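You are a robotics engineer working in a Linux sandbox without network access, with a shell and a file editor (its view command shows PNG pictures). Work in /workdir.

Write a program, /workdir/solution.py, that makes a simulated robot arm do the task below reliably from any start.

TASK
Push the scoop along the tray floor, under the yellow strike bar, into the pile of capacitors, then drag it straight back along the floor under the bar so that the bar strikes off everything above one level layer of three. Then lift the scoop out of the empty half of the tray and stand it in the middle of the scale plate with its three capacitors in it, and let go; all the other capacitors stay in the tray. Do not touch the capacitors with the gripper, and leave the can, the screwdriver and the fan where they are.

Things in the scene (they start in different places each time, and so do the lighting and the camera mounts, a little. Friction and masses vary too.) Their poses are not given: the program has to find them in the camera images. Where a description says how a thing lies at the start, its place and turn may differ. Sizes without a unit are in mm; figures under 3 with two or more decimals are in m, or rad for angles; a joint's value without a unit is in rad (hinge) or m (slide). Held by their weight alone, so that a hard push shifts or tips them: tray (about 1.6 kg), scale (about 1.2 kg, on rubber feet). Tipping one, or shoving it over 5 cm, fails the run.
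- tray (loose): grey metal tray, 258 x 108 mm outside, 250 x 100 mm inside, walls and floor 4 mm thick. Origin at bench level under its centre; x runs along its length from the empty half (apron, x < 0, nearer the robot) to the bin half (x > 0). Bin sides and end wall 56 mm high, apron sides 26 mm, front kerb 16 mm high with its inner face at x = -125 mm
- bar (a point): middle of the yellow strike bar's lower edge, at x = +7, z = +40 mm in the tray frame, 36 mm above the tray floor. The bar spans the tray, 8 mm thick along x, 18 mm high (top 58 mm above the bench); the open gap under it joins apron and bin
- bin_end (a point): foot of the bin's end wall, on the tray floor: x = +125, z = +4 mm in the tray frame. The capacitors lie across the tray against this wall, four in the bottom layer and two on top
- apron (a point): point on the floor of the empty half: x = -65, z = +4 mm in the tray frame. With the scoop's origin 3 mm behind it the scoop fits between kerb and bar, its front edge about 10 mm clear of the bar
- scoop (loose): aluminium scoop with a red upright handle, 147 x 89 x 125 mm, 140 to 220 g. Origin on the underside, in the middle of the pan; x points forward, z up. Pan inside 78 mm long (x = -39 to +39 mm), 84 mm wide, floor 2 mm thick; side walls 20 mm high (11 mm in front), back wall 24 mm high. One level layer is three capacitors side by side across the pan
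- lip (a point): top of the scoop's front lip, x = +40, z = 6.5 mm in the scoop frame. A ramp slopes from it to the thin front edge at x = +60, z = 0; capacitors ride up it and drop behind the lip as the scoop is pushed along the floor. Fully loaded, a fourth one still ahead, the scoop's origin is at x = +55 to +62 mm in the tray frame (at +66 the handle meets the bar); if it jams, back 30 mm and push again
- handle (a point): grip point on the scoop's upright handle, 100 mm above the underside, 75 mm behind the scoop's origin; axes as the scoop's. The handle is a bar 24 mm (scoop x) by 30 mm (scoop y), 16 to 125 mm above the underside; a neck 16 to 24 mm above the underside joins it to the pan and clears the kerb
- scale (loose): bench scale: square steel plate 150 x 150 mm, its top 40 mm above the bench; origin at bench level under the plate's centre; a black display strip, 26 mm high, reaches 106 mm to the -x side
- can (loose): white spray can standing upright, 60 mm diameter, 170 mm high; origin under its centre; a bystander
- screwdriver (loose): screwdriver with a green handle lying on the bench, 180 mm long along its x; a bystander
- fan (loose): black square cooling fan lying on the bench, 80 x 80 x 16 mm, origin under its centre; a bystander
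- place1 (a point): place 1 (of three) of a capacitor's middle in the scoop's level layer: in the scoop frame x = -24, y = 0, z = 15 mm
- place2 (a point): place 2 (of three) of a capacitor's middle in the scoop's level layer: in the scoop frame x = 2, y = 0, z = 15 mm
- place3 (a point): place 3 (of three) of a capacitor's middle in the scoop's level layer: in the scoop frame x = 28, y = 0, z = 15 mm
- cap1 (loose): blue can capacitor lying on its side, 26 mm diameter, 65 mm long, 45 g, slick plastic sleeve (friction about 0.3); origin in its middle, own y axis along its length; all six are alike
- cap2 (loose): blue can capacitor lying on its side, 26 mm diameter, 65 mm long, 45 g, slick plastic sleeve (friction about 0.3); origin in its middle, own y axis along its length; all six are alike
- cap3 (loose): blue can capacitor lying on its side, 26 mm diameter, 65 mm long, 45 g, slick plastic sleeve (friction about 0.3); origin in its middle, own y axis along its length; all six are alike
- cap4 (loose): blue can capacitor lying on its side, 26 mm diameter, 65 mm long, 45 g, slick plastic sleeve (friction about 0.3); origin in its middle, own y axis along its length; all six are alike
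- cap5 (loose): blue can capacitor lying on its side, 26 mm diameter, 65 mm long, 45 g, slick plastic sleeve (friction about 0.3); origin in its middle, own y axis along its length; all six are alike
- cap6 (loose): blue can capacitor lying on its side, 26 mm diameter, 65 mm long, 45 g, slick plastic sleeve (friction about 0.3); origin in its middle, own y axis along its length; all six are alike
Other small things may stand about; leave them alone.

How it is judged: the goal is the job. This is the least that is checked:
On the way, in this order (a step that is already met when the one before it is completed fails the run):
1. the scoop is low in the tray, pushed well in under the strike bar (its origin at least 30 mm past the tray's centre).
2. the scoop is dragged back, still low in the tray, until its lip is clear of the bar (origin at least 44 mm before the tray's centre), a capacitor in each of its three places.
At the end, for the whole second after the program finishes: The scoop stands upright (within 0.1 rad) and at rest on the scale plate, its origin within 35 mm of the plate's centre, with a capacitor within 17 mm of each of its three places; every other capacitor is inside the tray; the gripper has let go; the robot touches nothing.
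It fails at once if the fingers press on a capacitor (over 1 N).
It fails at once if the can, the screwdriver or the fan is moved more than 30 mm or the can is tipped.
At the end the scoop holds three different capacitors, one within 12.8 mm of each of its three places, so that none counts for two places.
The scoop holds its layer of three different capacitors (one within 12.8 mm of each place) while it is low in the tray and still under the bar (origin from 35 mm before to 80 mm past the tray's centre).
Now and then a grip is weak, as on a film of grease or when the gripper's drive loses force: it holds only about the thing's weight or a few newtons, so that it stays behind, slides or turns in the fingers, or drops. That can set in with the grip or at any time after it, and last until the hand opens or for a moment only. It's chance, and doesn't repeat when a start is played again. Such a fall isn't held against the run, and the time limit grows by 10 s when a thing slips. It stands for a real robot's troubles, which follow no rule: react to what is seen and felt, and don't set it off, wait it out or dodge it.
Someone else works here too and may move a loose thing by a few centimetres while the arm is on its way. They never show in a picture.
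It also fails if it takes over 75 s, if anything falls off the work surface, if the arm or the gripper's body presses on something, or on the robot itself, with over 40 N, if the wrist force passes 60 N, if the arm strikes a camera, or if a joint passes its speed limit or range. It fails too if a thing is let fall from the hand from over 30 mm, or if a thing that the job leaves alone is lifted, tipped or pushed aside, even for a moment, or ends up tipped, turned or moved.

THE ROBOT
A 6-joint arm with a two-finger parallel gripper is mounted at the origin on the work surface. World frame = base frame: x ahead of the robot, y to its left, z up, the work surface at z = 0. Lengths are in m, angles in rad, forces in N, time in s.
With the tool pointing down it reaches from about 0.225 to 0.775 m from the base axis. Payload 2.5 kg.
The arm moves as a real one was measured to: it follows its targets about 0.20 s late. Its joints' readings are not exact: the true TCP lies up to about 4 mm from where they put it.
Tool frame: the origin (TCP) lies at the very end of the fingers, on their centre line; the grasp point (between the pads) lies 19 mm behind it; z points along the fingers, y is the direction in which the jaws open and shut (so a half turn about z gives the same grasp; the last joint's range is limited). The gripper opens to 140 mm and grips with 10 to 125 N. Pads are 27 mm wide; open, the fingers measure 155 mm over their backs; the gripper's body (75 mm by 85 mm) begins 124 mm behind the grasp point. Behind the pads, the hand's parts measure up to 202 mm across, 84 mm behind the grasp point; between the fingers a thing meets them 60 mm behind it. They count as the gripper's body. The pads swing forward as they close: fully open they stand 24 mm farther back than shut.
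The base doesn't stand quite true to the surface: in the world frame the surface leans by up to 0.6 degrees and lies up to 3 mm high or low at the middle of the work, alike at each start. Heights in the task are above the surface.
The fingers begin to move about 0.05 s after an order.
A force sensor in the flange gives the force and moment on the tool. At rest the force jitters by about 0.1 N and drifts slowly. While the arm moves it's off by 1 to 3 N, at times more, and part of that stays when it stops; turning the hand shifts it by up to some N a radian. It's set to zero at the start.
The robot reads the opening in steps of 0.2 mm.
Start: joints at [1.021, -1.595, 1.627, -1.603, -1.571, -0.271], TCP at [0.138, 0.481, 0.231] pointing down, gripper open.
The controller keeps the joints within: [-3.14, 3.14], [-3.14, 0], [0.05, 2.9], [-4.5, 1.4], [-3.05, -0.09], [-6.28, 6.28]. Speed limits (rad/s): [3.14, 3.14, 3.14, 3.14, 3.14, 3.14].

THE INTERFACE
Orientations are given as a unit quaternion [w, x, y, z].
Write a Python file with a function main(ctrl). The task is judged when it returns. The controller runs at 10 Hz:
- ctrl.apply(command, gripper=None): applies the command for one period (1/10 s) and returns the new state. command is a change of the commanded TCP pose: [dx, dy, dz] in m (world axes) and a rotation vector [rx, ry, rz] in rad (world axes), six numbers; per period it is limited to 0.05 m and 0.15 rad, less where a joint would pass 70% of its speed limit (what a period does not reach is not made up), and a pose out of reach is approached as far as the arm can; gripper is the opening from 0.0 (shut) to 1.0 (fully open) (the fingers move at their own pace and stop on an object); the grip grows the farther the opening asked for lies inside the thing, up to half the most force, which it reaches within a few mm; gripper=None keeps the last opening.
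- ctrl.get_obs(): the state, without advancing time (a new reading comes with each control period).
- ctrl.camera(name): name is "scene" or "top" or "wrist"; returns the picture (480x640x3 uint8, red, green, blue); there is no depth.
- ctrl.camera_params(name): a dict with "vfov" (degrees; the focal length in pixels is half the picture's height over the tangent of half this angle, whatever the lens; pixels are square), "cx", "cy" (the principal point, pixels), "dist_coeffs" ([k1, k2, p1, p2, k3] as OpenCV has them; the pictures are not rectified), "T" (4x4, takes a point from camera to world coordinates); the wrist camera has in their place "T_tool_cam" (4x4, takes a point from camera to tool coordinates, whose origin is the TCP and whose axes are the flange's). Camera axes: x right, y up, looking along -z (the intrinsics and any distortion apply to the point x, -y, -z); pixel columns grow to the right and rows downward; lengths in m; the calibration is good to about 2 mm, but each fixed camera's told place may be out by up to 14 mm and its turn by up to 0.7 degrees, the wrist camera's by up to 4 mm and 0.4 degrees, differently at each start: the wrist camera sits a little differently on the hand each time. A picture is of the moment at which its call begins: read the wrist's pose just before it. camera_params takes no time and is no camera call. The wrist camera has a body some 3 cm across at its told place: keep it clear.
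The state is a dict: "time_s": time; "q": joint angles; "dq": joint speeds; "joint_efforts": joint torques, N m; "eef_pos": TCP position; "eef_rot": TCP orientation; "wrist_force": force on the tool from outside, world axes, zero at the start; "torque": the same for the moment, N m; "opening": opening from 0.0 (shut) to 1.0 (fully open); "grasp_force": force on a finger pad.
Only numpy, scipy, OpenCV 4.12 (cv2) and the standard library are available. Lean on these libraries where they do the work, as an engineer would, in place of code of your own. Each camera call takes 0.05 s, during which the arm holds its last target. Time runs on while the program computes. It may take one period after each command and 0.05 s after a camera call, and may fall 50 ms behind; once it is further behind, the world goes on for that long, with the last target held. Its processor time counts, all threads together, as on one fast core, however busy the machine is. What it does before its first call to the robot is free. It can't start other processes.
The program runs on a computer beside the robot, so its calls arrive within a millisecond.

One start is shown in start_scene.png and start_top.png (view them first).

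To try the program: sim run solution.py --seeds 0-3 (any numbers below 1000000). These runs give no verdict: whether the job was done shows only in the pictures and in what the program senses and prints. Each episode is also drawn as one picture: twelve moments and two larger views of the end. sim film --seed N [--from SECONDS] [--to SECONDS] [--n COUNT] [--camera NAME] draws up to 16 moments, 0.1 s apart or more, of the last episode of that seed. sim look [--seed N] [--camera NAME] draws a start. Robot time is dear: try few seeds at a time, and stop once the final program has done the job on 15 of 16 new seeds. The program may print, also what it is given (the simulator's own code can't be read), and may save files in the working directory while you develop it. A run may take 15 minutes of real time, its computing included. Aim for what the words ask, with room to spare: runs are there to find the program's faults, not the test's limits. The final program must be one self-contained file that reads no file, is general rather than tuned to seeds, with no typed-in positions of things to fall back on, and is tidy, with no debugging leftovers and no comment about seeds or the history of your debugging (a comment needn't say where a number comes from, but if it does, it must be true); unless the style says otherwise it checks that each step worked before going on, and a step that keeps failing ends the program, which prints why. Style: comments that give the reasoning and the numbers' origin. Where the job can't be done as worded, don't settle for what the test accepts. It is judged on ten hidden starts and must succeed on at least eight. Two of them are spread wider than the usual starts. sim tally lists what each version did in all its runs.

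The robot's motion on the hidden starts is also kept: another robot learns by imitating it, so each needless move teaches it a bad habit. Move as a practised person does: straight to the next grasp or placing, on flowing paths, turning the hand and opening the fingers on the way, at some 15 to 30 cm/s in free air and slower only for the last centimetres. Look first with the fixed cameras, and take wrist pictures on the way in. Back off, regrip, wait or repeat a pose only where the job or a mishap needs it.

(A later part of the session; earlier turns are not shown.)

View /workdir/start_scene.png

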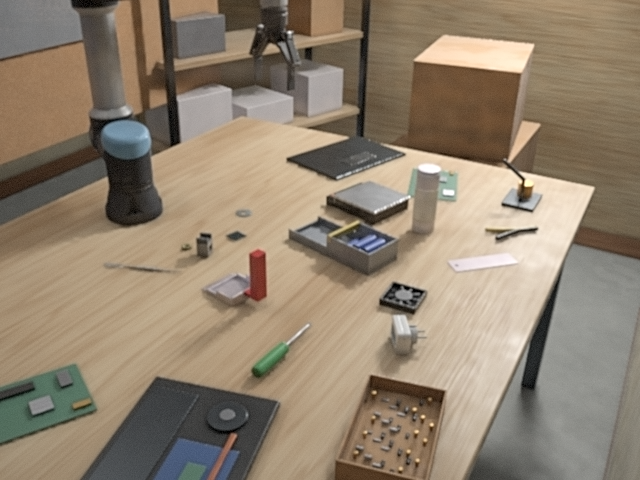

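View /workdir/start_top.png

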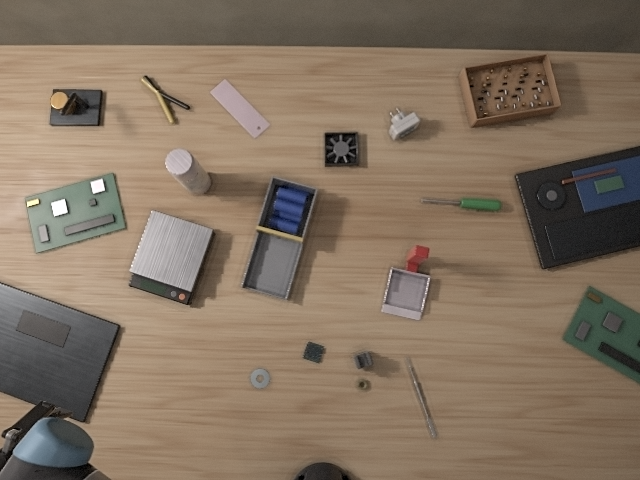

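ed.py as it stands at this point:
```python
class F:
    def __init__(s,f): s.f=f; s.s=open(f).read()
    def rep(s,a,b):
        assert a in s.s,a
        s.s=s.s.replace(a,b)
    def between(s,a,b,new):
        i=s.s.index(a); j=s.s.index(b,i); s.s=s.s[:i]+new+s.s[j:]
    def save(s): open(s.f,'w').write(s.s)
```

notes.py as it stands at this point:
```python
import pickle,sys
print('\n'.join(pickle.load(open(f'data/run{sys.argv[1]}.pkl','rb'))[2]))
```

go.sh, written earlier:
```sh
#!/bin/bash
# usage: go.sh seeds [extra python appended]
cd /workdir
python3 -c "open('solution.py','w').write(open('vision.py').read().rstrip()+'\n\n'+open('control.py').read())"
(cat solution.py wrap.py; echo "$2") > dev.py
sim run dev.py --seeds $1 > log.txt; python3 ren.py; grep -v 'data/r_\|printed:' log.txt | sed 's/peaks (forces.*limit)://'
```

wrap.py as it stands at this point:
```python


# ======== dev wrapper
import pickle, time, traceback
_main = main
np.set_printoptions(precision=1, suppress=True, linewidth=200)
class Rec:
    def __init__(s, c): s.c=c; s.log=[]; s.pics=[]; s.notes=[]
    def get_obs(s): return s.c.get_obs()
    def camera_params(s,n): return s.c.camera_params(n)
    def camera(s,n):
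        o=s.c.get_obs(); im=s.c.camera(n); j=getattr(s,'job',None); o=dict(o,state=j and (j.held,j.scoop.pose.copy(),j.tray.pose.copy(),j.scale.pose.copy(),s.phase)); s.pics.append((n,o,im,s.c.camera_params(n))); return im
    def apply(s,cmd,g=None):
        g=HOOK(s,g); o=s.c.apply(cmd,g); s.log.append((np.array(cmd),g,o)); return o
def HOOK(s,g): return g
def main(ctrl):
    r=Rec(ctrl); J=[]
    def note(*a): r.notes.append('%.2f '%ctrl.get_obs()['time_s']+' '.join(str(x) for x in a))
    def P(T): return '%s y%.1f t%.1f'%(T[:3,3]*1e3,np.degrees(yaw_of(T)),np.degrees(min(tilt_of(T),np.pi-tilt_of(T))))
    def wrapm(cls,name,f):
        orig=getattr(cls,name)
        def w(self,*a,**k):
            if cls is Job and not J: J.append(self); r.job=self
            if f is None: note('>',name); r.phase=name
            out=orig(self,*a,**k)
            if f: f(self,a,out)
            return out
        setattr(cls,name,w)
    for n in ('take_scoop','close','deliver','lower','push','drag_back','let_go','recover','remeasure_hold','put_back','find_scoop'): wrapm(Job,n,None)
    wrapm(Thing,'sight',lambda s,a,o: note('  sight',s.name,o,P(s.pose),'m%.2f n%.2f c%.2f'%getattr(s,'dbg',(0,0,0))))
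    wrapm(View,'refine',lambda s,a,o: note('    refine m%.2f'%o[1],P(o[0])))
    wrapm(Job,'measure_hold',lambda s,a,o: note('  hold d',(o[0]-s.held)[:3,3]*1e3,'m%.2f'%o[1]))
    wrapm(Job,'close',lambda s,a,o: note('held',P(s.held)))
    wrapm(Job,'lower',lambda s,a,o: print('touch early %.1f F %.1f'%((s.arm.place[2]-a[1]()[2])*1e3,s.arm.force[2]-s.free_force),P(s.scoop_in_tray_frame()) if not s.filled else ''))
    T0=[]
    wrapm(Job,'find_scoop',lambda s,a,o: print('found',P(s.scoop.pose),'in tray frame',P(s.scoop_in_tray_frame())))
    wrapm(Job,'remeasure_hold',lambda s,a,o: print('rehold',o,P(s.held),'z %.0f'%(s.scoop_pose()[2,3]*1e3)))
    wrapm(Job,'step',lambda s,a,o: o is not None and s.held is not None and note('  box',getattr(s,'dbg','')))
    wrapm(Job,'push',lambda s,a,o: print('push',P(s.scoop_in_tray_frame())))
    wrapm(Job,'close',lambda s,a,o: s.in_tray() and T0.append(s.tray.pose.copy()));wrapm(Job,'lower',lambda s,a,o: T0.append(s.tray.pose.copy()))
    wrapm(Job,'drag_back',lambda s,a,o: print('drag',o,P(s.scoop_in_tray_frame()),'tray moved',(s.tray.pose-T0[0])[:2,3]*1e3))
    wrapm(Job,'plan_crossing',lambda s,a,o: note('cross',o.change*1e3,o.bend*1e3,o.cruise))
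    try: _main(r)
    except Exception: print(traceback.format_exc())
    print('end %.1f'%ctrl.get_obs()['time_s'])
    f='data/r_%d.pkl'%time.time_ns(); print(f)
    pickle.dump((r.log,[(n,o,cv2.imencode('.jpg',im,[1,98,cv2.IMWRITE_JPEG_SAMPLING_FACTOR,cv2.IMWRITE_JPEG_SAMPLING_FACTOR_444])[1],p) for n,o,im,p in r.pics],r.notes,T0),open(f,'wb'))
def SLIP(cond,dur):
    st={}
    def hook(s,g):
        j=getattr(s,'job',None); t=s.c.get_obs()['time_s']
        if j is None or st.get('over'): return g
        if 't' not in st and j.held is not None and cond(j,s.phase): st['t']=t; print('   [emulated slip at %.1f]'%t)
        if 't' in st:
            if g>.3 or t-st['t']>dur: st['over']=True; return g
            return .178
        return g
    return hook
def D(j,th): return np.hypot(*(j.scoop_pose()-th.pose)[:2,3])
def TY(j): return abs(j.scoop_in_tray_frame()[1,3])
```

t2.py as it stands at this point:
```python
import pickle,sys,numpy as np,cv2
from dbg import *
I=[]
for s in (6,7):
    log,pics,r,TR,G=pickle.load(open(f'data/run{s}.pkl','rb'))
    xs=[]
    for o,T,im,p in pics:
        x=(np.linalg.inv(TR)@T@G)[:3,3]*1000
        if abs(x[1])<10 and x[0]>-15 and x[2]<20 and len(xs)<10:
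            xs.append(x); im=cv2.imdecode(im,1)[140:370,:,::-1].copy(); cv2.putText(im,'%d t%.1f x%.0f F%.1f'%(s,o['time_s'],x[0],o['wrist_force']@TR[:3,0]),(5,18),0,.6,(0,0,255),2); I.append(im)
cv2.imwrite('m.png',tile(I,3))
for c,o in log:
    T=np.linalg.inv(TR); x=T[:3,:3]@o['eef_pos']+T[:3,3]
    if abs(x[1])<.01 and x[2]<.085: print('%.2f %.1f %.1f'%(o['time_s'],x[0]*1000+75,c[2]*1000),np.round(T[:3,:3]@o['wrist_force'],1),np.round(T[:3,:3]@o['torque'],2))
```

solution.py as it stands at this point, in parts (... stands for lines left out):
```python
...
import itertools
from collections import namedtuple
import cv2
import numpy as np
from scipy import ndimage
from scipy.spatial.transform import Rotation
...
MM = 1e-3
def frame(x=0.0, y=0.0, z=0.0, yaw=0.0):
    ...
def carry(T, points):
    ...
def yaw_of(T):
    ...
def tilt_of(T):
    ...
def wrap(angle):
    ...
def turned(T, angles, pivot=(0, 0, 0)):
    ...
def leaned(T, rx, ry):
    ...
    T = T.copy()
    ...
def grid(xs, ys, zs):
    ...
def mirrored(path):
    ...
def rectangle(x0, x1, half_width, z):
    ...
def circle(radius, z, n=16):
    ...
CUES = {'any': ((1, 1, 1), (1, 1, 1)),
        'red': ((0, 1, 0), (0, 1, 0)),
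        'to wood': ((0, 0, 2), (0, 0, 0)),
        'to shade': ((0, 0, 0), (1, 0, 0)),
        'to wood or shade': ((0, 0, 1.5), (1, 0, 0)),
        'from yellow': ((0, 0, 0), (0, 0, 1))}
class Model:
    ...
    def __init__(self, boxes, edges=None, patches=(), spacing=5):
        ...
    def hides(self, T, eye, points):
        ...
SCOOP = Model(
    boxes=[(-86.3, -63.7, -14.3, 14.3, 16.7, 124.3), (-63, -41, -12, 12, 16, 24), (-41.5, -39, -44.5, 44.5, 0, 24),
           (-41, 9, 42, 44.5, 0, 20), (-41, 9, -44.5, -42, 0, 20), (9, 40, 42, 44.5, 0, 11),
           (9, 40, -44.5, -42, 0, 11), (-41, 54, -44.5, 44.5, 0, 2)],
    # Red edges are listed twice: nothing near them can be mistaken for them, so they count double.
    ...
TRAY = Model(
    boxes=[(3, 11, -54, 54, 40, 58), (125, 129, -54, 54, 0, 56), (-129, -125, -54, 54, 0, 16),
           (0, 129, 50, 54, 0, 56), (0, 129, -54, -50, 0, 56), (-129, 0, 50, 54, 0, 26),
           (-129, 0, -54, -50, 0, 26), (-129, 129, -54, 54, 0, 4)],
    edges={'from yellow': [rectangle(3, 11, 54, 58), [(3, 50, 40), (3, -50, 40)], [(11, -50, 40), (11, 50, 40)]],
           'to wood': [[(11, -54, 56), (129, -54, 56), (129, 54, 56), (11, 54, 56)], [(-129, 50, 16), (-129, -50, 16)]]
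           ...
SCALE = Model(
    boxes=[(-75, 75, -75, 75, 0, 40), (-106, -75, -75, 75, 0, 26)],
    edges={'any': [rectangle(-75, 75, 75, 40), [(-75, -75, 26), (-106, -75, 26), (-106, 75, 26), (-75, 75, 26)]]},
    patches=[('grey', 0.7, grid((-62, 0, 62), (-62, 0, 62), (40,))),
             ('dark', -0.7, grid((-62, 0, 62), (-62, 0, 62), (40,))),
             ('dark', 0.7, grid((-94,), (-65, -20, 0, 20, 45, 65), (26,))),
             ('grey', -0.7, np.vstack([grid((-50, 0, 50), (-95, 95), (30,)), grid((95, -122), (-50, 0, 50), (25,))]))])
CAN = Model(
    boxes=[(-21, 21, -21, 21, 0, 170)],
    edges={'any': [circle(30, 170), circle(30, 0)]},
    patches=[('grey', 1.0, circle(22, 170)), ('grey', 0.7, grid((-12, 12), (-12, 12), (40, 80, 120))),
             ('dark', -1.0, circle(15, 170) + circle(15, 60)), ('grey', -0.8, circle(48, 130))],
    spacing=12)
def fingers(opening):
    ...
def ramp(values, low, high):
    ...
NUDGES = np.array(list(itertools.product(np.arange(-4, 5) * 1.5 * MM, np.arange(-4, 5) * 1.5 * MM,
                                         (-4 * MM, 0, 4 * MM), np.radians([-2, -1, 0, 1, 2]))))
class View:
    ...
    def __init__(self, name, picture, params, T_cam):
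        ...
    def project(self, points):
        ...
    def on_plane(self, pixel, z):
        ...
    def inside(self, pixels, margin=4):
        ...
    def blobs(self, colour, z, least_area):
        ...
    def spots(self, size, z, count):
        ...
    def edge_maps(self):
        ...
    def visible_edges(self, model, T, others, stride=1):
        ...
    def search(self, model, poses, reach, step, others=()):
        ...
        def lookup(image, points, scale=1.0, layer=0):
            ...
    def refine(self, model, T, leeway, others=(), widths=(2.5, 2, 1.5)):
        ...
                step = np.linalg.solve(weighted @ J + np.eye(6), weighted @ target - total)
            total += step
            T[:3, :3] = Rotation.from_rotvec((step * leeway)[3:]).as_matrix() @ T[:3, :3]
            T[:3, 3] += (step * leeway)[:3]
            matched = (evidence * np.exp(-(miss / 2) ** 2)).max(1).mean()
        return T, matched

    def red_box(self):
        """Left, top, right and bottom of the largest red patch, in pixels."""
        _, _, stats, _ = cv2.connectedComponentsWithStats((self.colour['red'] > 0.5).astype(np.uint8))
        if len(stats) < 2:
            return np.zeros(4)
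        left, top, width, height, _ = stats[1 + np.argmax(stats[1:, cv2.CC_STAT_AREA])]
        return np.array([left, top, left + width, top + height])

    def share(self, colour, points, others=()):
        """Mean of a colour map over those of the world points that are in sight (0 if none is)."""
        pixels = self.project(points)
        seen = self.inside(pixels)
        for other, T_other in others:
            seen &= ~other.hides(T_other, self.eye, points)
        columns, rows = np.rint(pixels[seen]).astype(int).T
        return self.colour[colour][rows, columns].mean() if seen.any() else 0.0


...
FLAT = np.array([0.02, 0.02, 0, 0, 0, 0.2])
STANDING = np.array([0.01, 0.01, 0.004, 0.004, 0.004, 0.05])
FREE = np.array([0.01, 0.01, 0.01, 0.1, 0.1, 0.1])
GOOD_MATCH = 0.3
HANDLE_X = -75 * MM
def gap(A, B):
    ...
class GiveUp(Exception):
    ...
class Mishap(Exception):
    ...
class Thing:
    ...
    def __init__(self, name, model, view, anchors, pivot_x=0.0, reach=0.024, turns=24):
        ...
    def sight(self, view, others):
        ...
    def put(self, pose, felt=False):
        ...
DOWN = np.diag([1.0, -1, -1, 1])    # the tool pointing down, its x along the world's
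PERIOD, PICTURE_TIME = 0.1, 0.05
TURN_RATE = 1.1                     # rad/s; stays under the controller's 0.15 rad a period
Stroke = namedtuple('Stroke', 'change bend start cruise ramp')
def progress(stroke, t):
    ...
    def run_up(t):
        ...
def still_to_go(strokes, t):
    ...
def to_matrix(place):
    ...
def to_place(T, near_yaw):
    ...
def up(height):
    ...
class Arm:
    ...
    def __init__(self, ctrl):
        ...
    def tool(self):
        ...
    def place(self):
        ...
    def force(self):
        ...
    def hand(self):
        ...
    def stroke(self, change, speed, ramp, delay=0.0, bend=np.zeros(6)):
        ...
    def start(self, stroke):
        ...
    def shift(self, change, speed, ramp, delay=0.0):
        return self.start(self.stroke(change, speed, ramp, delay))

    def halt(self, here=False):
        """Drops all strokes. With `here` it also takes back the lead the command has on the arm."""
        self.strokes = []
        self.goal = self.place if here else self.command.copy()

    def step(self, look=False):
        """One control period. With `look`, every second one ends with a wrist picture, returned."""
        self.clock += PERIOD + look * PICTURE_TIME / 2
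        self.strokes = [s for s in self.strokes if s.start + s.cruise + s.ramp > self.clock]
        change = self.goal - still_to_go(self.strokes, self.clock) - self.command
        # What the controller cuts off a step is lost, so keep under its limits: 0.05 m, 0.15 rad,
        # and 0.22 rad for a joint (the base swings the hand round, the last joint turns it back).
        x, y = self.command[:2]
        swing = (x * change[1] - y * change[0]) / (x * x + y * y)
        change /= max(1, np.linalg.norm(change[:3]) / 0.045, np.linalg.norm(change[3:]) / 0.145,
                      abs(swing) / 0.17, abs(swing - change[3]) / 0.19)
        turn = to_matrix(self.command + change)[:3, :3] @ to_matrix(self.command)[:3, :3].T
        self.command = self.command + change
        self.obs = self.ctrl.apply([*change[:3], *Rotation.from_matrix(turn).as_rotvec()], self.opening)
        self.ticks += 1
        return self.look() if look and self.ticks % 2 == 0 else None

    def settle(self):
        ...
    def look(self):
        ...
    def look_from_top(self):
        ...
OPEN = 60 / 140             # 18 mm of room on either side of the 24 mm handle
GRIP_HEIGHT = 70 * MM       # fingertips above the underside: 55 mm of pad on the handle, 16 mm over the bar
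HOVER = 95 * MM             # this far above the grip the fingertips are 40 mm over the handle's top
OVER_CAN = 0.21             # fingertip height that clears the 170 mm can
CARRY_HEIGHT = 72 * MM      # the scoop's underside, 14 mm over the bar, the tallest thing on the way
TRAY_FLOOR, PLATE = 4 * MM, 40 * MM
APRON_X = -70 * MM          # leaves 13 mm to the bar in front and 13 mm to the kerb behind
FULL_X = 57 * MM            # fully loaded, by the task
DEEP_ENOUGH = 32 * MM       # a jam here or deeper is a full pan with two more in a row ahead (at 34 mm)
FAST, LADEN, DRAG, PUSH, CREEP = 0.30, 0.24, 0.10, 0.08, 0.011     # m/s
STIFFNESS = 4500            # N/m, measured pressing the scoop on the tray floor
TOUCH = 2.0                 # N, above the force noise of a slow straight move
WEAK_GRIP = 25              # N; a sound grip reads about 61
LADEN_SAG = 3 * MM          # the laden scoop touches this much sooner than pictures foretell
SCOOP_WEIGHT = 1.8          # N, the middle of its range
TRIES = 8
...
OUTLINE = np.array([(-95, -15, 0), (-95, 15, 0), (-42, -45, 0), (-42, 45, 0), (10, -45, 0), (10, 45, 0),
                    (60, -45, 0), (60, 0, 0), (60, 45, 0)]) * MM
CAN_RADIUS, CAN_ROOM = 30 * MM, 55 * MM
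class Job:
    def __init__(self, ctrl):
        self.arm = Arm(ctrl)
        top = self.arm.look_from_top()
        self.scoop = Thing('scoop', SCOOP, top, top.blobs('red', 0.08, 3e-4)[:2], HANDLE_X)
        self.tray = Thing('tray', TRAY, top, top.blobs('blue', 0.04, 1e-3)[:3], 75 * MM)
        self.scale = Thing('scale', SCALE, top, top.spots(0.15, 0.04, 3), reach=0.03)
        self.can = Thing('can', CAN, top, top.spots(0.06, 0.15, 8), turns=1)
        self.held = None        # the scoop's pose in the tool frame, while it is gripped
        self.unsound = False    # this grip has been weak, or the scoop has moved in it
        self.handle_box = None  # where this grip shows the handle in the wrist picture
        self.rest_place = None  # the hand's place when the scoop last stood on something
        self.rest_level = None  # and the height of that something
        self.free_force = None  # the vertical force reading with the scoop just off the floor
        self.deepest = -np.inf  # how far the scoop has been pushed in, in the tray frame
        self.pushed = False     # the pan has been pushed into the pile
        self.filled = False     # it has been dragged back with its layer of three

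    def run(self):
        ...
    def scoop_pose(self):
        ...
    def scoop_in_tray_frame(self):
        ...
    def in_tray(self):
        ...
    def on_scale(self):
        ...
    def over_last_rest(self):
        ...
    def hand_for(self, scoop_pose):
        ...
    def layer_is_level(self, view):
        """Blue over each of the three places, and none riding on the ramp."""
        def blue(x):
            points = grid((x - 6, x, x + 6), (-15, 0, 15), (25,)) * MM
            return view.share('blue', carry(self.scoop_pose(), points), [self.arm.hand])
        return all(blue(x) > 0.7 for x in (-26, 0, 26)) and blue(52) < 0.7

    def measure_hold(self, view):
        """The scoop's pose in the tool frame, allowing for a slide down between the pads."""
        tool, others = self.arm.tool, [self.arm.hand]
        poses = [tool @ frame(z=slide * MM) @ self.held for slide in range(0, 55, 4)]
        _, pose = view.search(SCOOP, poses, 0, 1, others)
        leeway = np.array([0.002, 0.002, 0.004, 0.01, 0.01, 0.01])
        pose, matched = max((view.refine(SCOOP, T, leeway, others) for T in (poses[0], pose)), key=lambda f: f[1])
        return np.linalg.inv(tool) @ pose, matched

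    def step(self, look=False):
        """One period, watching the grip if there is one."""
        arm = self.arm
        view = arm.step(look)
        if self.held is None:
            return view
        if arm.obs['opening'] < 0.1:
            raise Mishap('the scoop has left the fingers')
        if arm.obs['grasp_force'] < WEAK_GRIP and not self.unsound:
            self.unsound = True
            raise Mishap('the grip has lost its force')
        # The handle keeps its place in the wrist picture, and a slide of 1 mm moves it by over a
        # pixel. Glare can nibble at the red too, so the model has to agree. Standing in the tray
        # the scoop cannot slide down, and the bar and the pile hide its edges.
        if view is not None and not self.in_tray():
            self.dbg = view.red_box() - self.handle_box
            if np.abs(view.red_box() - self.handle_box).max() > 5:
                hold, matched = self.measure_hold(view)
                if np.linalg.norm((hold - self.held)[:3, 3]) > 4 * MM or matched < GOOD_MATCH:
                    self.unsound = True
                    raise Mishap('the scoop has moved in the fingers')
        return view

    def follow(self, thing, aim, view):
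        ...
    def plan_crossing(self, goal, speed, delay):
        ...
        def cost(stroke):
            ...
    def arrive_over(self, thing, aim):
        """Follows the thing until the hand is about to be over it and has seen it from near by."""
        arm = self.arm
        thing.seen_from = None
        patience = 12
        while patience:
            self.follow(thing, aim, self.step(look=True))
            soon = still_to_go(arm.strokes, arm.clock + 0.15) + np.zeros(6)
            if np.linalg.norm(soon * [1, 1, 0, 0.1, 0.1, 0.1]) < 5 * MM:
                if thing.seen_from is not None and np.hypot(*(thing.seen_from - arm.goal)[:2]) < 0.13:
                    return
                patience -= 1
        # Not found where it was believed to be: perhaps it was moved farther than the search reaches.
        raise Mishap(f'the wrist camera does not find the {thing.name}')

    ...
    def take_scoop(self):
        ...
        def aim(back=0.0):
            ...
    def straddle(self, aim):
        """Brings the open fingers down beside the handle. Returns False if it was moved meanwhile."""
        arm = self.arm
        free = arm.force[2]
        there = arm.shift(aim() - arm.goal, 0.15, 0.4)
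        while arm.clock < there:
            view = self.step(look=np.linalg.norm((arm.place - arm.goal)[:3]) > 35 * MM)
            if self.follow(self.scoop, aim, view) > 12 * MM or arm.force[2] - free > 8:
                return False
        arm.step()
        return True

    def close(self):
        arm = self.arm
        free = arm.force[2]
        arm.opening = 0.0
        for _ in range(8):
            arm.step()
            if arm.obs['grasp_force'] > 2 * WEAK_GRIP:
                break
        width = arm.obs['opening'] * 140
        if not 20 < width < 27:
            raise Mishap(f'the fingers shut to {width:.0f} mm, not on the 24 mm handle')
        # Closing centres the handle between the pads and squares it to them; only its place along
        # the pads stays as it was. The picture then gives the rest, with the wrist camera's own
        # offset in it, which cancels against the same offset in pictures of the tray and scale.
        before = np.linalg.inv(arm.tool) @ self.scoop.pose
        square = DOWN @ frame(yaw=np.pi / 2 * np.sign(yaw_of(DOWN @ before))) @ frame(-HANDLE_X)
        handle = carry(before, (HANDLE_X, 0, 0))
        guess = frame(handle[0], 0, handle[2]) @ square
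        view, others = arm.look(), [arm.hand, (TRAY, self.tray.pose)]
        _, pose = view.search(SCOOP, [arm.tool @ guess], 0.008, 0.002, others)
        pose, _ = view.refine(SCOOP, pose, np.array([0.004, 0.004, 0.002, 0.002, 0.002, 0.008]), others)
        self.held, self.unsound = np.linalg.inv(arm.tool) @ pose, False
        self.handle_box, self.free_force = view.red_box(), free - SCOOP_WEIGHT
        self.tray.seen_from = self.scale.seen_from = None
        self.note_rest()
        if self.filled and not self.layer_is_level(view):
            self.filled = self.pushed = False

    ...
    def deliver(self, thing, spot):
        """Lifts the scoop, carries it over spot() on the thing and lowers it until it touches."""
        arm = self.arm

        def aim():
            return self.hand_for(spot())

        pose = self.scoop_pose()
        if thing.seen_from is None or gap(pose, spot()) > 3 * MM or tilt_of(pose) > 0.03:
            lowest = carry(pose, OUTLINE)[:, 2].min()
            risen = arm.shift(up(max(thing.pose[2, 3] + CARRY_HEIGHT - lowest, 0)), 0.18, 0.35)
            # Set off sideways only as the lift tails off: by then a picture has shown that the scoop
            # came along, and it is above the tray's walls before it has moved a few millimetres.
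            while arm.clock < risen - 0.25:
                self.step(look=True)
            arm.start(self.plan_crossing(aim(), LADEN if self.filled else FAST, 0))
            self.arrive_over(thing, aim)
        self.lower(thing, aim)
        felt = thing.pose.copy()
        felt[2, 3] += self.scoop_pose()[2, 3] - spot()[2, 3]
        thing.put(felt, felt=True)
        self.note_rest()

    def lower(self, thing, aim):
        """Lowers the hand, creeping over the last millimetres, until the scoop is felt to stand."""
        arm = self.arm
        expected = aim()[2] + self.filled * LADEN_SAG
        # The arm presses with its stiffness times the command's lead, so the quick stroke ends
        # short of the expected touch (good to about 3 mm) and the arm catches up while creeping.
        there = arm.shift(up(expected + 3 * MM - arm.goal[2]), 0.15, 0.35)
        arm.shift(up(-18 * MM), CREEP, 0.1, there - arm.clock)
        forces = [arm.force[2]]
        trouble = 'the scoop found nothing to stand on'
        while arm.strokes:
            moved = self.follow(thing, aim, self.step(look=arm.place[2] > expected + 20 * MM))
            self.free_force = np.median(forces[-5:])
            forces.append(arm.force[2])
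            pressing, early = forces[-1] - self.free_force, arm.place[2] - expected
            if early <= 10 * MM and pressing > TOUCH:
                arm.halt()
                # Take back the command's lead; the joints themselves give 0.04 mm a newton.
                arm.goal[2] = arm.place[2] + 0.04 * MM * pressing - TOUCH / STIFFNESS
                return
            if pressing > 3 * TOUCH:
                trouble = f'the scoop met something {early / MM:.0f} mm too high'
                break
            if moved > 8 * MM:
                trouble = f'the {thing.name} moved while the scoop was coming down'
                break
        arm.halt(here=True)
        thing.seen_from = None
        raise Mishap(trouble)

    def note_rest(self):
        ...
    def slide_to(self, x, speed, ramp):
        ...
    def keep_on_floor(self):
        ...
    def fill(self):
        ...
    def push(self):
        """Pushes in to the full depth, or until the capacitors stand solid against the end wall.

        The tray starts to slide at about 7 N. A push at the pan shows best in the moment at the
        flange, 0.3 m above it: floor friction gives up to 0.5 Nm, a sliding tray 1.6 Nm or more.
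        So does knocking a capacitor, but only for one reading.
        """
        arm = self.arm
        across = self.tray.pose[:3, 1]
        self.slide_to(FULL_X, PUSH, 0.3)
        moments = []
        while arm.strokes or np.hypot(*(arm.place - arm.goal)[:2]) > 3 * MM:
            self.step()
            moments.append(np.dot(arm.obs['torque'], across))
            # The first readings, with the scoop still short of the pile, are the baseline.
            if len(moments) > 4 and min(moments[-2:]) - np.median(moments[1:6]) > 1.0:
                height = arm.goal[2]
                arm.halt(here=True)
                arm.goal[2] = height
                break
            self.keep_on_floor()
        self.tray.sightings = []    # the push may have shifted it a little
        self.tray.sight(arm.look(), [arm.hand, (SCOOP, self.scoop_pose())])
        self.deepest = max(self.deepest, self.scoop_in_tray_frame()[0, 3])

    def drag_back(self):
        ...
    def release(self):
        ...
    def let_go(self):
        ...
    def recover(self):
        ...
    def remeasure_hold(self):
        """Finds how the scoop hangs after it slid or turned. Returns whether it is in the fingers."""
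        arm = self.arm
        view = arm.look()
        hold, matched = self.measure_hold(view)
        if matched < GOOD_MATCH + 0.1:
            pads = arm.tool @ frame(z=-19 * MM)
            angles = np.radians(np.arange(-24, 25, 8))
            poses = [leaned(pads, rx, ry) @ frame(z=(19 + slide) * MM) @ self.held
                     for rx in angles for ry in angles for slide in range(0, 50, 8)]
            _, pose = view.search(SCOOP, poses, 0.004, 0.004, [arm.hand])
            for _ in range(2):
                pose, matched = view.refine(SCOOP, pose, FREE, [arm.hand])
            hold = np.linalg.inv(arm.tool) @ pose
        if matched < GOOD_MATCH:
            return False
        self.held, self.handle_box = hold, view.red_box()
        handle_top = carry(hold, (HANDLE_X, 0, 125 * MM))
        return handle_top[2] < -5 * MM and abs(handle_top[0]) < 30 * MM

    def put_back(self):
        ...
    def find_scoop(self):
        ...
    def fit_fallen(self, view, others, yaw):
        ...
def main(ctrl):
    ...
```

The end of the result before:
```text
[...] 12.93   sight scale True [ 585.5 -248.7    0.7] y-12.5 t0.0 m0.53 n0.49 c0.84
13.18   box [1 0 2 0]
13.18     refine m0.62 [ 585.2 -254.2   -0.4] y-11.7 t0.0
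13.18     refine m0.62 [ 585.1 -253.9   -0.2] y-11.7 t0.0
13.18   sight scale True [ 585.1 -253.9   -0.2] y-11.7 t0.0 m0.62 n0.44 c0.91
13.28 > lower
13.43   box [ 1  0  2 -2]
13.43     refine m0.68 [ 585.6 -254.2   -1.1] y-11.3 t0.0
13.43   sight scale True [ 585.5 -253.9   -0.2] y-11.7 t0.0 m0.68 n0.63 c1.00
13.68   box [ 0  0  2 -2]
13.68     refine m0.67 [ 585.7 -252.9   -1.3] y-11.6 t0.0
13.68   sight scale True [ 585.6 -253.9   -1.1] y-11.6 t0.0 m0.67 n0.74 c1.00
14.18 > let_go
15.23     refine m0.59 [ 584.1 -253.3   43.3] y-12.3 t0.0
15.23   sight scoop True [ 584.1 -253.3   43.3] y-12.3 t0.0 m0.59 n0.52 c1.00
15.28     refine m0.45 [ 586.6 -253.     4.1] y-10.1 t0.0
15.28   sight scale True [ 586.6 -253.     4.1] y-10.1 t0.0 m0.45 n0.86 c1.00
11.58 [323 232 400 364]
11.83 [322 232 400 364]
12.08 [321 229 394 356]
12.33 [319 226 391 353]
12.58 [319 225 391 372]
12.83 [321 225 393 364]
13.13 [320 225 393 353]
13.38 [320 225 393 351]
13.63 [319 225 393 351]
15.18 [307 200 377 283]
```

```bash
cd /workdir; python3 - <<'E'
from ed import F
c=F('control.py')
c.between("    def red_box(","    def share(",'''    def red_box(self):
        """Left, top, right and bottom of the largest red patch, in pixels."""
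        _, _, stats, _ = cv2.connectedComponentsWithStats((self.colour['red'] > 0.5).astype(np.uint8))
        if len(stats) < 2:
            return np.zeros(4)
        left, top, width, height, _ = stats[1 + np.argmax(stats[1:, cv2.CC_STAT_AREA])]
        return np.array([left, top, left + width, top + height])

''')
c.between("    def step(self, look=False):\n        \"\"\"One control","        self.strokes = [s for",'''    def step(self, look_every=0):
        """One control period. Every look_every-th one ends with a wrist picture, which is returned."""
        self.clock += PERIOD + (PICTURE_TIME / look_every if look_every else 0)
''')
c.rep("return self.look() if look and self.ticks % 2 == 0 else None","return self.look() if look_every and self.ticks % look_every == 0 else None")
c.rep("def step(self, look=False):","def step(self, look_every=0):")
c.rep("arm.step(look)","arm.step(look_every)")
c.rep("self.step(look=True)","self.step(look_every=2)")
c.rep("self.step(look=arm.place[2] > expected + 20 * MM)","self.step(look_every=2 if arm.place[2] > expected + 20 * MM else 0)")
c.rep("""            view = self.step(look=np.linalg.norm((arm.place - arm.goal)[:3]) > 35 * MM)
""","""            # Until the fingertips are past the handle's top, look as often as can be.
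            view = self.step(look_every=1 if np.linalg.norm((arm.place - arm.goal)[:3]) > 45 * MM else 0)
""")
c.rep("arm.shift(aim() - arm.goal, 0.15, 0.4)","arm.shift(aim() - arm.goal, 0.13, 0.35)")
c.between("    def measure_hold","    def step(self, look_every=0):\n        \"\"\"One period, w",'''    def apparent_slide(self, view):
        """How far the scoop seems to have slid down between the pads, going by the handle's top.

        The far edge of the top is near the camera and well off its axis: a slide of 1 mm moves it
        by a pixel or more. The first slide that puts that edge on red is the one.
        """
        pose = self.scoop_pose()
        far_side = -np.sign(carry(np.linalg.inv(pose), view.eye)[1])
        edge = carry(pose, grid((-79, -75, -71), (15 * far_side,), (125,)) * MM)
        for slide in np.arange(-10, 60) * MM:
            if view.share('red', edge + slide * self.arm.tool[:3, 2]) > 0.5:
                return slide
        return 60 * MM

    def note_hold(self, hold, view):
        """Remembers how the scoop sits in the hand, and how that looks."""
        self.held = hold
        self.handle_box, self.slide_zero = view.red_box(), self.apparent_slide(view)

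    def measure_hold(self, view):
        """The scoop's pose in the tool frame, and how well it fits the picture."""
        tool, others = self.arm.tool, [self.arm.hand]
        leeway = np.array([0.002, 0.002, 0, 0.01, 0.01, 0.01])
        slide = self.apparent_slide(view) - self.slide_zero
        pose, matched = view.refine(SCOOP, tool @ frame(z=slide) @ self.held, leeway, others)
        if slide > 10 * MM:     # unless glare has taken the red off the top, and nothing has slid
            pose, matched = max((pose, matched), view.refine(SCOOP, tool @ self.held, leeway, others),
                                key=lambda fit: fit[1] + 0.05 * (fit[0] is pose))
        return np.linalg.inv(tool) @ pose, matched

''')
c.between("        # The handle keeps","        return view\n\n    def follow",'''        # The handle keeps its place in the wrist picture; if it seems not to, the model decides.
        # Standing in the tray the scoop cannot slide down, and the bar and the pile hide its edges.
        if view is not None and not self.in_tray():
            self.dbg = view.red_box() - self.handle_box, 1e3 * (self.apparent_slide(view) - self.slide_zero), 1e3 * self.slide_zero
            if np.abs(view.red_box() - self.handle_box).max() > 3:
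                hold, matched = self.measure_hold(view)
                if np.linalg.norm((hold - self.held)[:3, 3]) > 4.5 * MM or matched < GOOD_MATCH:
                    self.unsound = True
                    raise Mishap('the scoop has moved in the fingers')
''')
c.rep("        self.held, self.unsound = np.linalg.inv(arm.tool) @ pose, False\n        self.handle_box, self.free_force = view.red_box(), free - SCOOP_WEIGHT\n","        self.note_hold(np.linalg.inv(arm.tool) @ pose, view)\n        self.unsound = False\n        if self.bench is None:\n            self.bench = pose[2, 3]\n")
c.rep("        free = arm.force[2]\n        arm.opening = 0.0\n","        self.free_force, self.free_moment = arm.force[2] - SCOOP_WEIGHT, arm.moment\n        arm.opening = 0.0\n")
c.rep("        self.held, self.handle_box = hold, view.red_box()\n","        self.note_hold(hold, view)\n")
c.rep("    @property\n    def hand(","    @property\n    def moment(self):\n        return np.array(self.obs['torque'])\n\n    @property\n    def hand(")
c.rep("        self.rest_place = None ","        self.slide_zero = None  # and what apparent_slide reads for it\n        self.bench = None       # the bench's height where the scoop last stood on it or in the tray\n        self.rest_place = None ")
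c.rep("just off the floor\n","just off the floor\n        self.free_moment = None  # and the moment reading\n")
c.between("        expected = aim()[2] + self.filled","            if early <= 10",'''        # Pictures and the last touch each foretell the height to about 4 mm; go by the higher.
        expected = aim()[2] + max(self.bench - thing.pose[2, 3], 0) + self.filled * LADEN_SAG
        # A flat landing presses with about 10 N for each mm that the command leads, so the quick
        # stroke ends short of that height, the more so if the scoop may slide, and the rest is a creep.
        short = (10 if self.unsound else 4) * MM
        there = arm.shift(up(expected + short - arm.goal[2]), 0.15, 0.35)
        arm.shift(up(-short - 16 * MM), CREEP, 0.1, there - arm.clock)
        forces = [arm.force[2]]
        trouble = 'the scoop found nothing to stand on'
        while arm.strokes:
            self.free_force, self.free_moment = np.median(forces[-5:]), arm.moment
            view = self.step(look_every=2 if arm.place[2] > expected + short + 12 * MM else 0)
            moved = self.follow(thing, aim, view)
            forces.append(arm.force[2])
            pressing, early = forces[-1] - self.free_force, arm.place[2] - expected
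''')
c.rep("if early <= 10 * MM and pressing > TOUCH","if early <= short + 5 * MM and pressing > TOUCH")
c.rep("        thing.put(felt, felt=True)\n","        thing.put(felt, felt=True)\n        self.bench = felt[2, 3]\n")
c.rep("where the scoop last stood on it or in the tray","as last felt through the scoop")
c.between("        moments = []","                height = arm.goal[2]",'''        hard = 0
        while arm.strokes or np.hypot(*(arm.place - arm.goal)[:2]) > 3 * MM:
            self.step()
            hard = hard + 1 if np.dot(arm.moment - self.free_moment, across) > 1.1 else 0
            if hard == 2:
''')
c.rep("0.08, 0.011","0.08, 0.012")
c.save()
w=F('wrap.py')
w.rep("def note(*a): r.notes.append(","def note(*a):\n        if VERB and VERB[0]<ctrl.get_obs()['time_s']<VERB[1]: print('%.2f'%ctrl.get_obs()['time_s'],*a)\n        r.notes.append(")
w.rep("def HOOK(s,g)","VERB=None\ndef HOOK(s,g)")
w.rep("return .178","return GAP")
w.rep("def D(j","GAP=.178\ndef D(j")
w.save()
E
python3 - <<'E'
import pickle,numpy as np
for s,t in ((8,3.4),(2,3.6),(3,1.5)):
    log,pics,notes,T0=pickle.load(open(f'data/run{s}.pkl','rb'))
    S=[o['state'][1] for n,o,_,_ in pics if o['state'] and o['time_s']<t][-1]
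    for c,g,o in log:
        if abs(o['time_s']-t)<.12: d=o['eef_pos']-S[:3,3]; h=d-S[:3,:3]@[-.075,0,.1]; print(s,'%.2f z %.0f origin %.0f handle %.0f'%(o['time_s'],o['eef_pos'][2]*1e3,np.linalg.norm(d)*1e3,np.linalg.norm(h)*1e3))
E
./go.sh 9 "HOOK=SLIP(lambda j,p:p=='deliver' and TY(j)<.11,.5)"; python3 notes.py 9 | grep 'box\|hold'; ./go.sh 12 "GAP=.24;HOOK=SLIP(lambda j,p:p=='deliver' and TY(j)<.10,.5)"; ./go.sh 13 "GAP=.24;HOOK=SLIP(lambda j,p:p=='deliver' and j.filled and D(j,j.scale)<.12,.5)"
```

```text
8 3.38 z 171 origin 190 handle 74
2 3.49 z 186 origin 207 handle 88
2 3.64 z 167 origin 185 handle 67
3 1.40 z 231 origin 328 handle 271
3 1.55 z 231 origin 300 handle 233
seed 9: ran (19.83 s, 0.48 s of it while the program computed)
   {'wrist_N': 29.56, 'joint_speed': 0.24}; upsets: ['scoop was moved 22 mm at 2.8 s']
       [emulated slip at 6.6]
    6.7 s: the grip has lost its force
    rehold True [  0.7 -76.3  79.5] y-90.0 t0.6 z 61
    touch early 6.8 F 7.5 [-70.    0.1  10.8] y-0.0 t0.0
    9.1 s: the grip is unsound; taking a fresh one now that the scoop stands
    found [ 402.5 -128.4    7.8] y9.2 t0.1 in tray frame [-71.1  -0.7  -1.5] y-0.7 t0.1
    push [55.   0.5 -0.6] y-0.2 t0.1
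    drag True [-63.   -0.1  -1.8] y-0.0 t0.1 tray moved [-3.3 -0.8]
    touch early 9.7 F 2.9 
    done: three capacitors in the scoop, 3 mm from the middle of the plate (pushed in to 55 mm)
    end 18.4
seed 9 drawn, picture: /workdir/pics/film_40_9.png
1 run
4.97   box (array([0, 0, 0, 0], dtype=int32), np.float64(0.0), np.float64(2.0))
5.22   box (array([ 0, -1,  0,  1], dtype=int32), np.float64(0.0), np.float64(2.0))
5.47   box (array([ 0, -1,  0,  0], dtype=int32), np.float64(0.0), np.float64(2.0))
5.72   box (array([0, 0, 0, 1], dtype=int32), np.float64(0.0), np.float64(2.0))
5.97   box (array([0, 1, 1, 0], dtype=int32), np.float64(0.0), np.float64(2.0))
6.22   box (array([0, 1, 2, 1], dtype=int32), np.float64(0.0), np.float64(2.0))
6.47   box (array([0, 1, 3, 2], dtype=int32), np.float64(0.0), np.float64(2.0))
6.92 > remeasure_hold
6.97   hold d [ 1.1 -2.4 11. ] m0.48
7.22   box (array([ 1,  0, -1, -1], dtype=int32), np.float64(0.0), np.float64(3.0))
7.47   hold d [0.2 1.4 4. ] m0.53
7.47   box (array([ 2, -1, -3, -6], dtype=int32), np.float64(4.0), np.float64(3.0))
7.78   hold d [0.1 1.4 4. ] m0.51
7.78   box (array([ 2, -1, -4, -6], dtype=int32), np.float64(4.0), np.float64(3.0))
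8.03   hold d [-0.2  1.3  4. ] m0.49
8.03   box (array([ 2, -1, -4, -6], dtype=int32), np.float64(4.0), np.float64(3.0))
8.28   hold d [-0.   1.4  4. ] m0.50
8.28   box (array([ 2, -1, -4, -6], dtype=int32), np.float64(4.0), np.float64(3.0))
8.57   hold d [0.3 1.5 4. ] m0.50
8.57   box (array([ 2, -1, -4, -6], dtype=int32), np.float64(4.0), np.float64(3.0))
12.89   box (array([ 2, -1, -4, -6], dtype=int32), np.float64(4.0), np.float64(3.0))
13.14   box (array([ 2, -1, -4, -6], dtype=int32), np.float64(4.0), np.float64(3.0))
13.39   box (array([ 2, -1, -4, -6], dtype=int32), np.float64(4.0), np.float64(3.0))
13.64   box (array([ 2, -1, -4, -6], dtype=int32), np.float64(4.0), np.float64(3.0))
13.89   box (array([ 2, -1, -4, -6], dtype=int32), np.float64(4.0), np.float64(3.0))
14.14   box (array([ 2, -1, -4, -6], dtype=int32), np.float64(4.0), np.float64(3.0))
14.44   box (array([ 2, -1, -4, -6], dtype=int32), np.float64(4.0), np.float64(3.0))
14.69   box (array([ 2, -1, -4, -6], dtype=int32), np.float64(4.0), np.float64(3.0))
14.94   box (array([ 2, -2, -1, -3], dtype=int32), np.float64(3.0), np.float64(2.0))
15.19   box (array([ 2, -1, -1, -2], dtype=int32), np.float64(3.0), np.float64(2.0))
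15.44   box (array([ 2,  1, -1, -3], dtype=int32), np.float64(3.0), np.float64(2.0))
15.69   box (array([ 2,  2, -1, -3], dtype=int32), np.float64(3.0), np.float64(2.0))
15.94   box (array([ 2, -3, -1, -3], dtype=int32), np.float64(3.0), np.float64(2.0))
16.19   box (array([ 2, -1, -1, -3], dtype=int32), np.float64(3.0), np.float64(2.0))
16.44   box (array([ 2,  0, -1, -3], dtype=int32), np.float64(3.0), np.float64(2.0))
seed 12: ran (22.13 s, 1.23 s of it while the program computed)
   {'wrist_N': 12.2, 'joint_speed': 0.43}
       [emulated slip at 6.6]
    6.7 s: the grip has lost its force
    rehold True [  3.3 -87.1  82. ] y-89.7 t0.8 z 58
    7.4 s: the scoop has moved in the fingers
    rehold True [  4.6 -80.3  82.4] y-89.9 t1.8 z 66
    touch early 2.1 F 2.9 [-70.2   0.3   6.1] y0.2 t0.0
    11.8 s: the grip is unsound; taking a fresh one now that the scoop stands
    found [449.2 -16.7  10.5] y-11.2 t0.1 in tray frame [-70.2   0.1   5.2] y-0.5 t0.1
    push [55.1  0.9  7.1] y0.0 t0.1
    drag True [-62.9  -0.2   6.2] y0.0 t0.1 tray moved [ 0.2 -0.8]
    touch early 7.4 F 2.2 
    done: three capacitors in the scoop, 3 mm from the middle of the plate (pushed in to 55 mm)
    end 20.7
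seed 12 drawn, picture: /workdir/pics/film_41_12.png
1 run
seed 13: ran (41.3 s, 1.5 s of it while the program computed)
   {'wrist_N': 6.9, 'joint_speed': 0.39}; upsets: ['scoop was moved 32 mm at 2.9 s']
    touch early 0.3 F 3.6 [-70.   -0.2   4.3] y0.1 t0.0
    push [54.7  0.5  5.3] y0.0 t0.0
    drag True [-63.1  -0.1   4.3] y-0.0 t0.0 tray moved [ 0.6 -0.5]
       [emulated slip at 13.6]
    13.7 s: the grip has lost its force
    rehold False [-0.2 76.6 67.9] y90.0 t0.0 z 72
    found [509.  130.    6.9] y-13.1 t22.7 in tray frame [-100.1   87.7    2.2] y-5.0 t22.7
    21.6 s: the scoop found nothing to stand on
    24.6 s: the scoop found nothing to stand on
    27.6 s: the scoop found nothing to stand on
    30.6 s: the scoop found nothing to stand on
    33.6 s: the scoop found nothing to stand on
    36.6 s: the scoop found nothing to stand on
    39.6 s: the scoop found nothing to stand on
    stopped: still not done after 8 tries
    end 39.8
seed 13 drawn, picture: /workdir/pics/film_42_13.png
1 run
```

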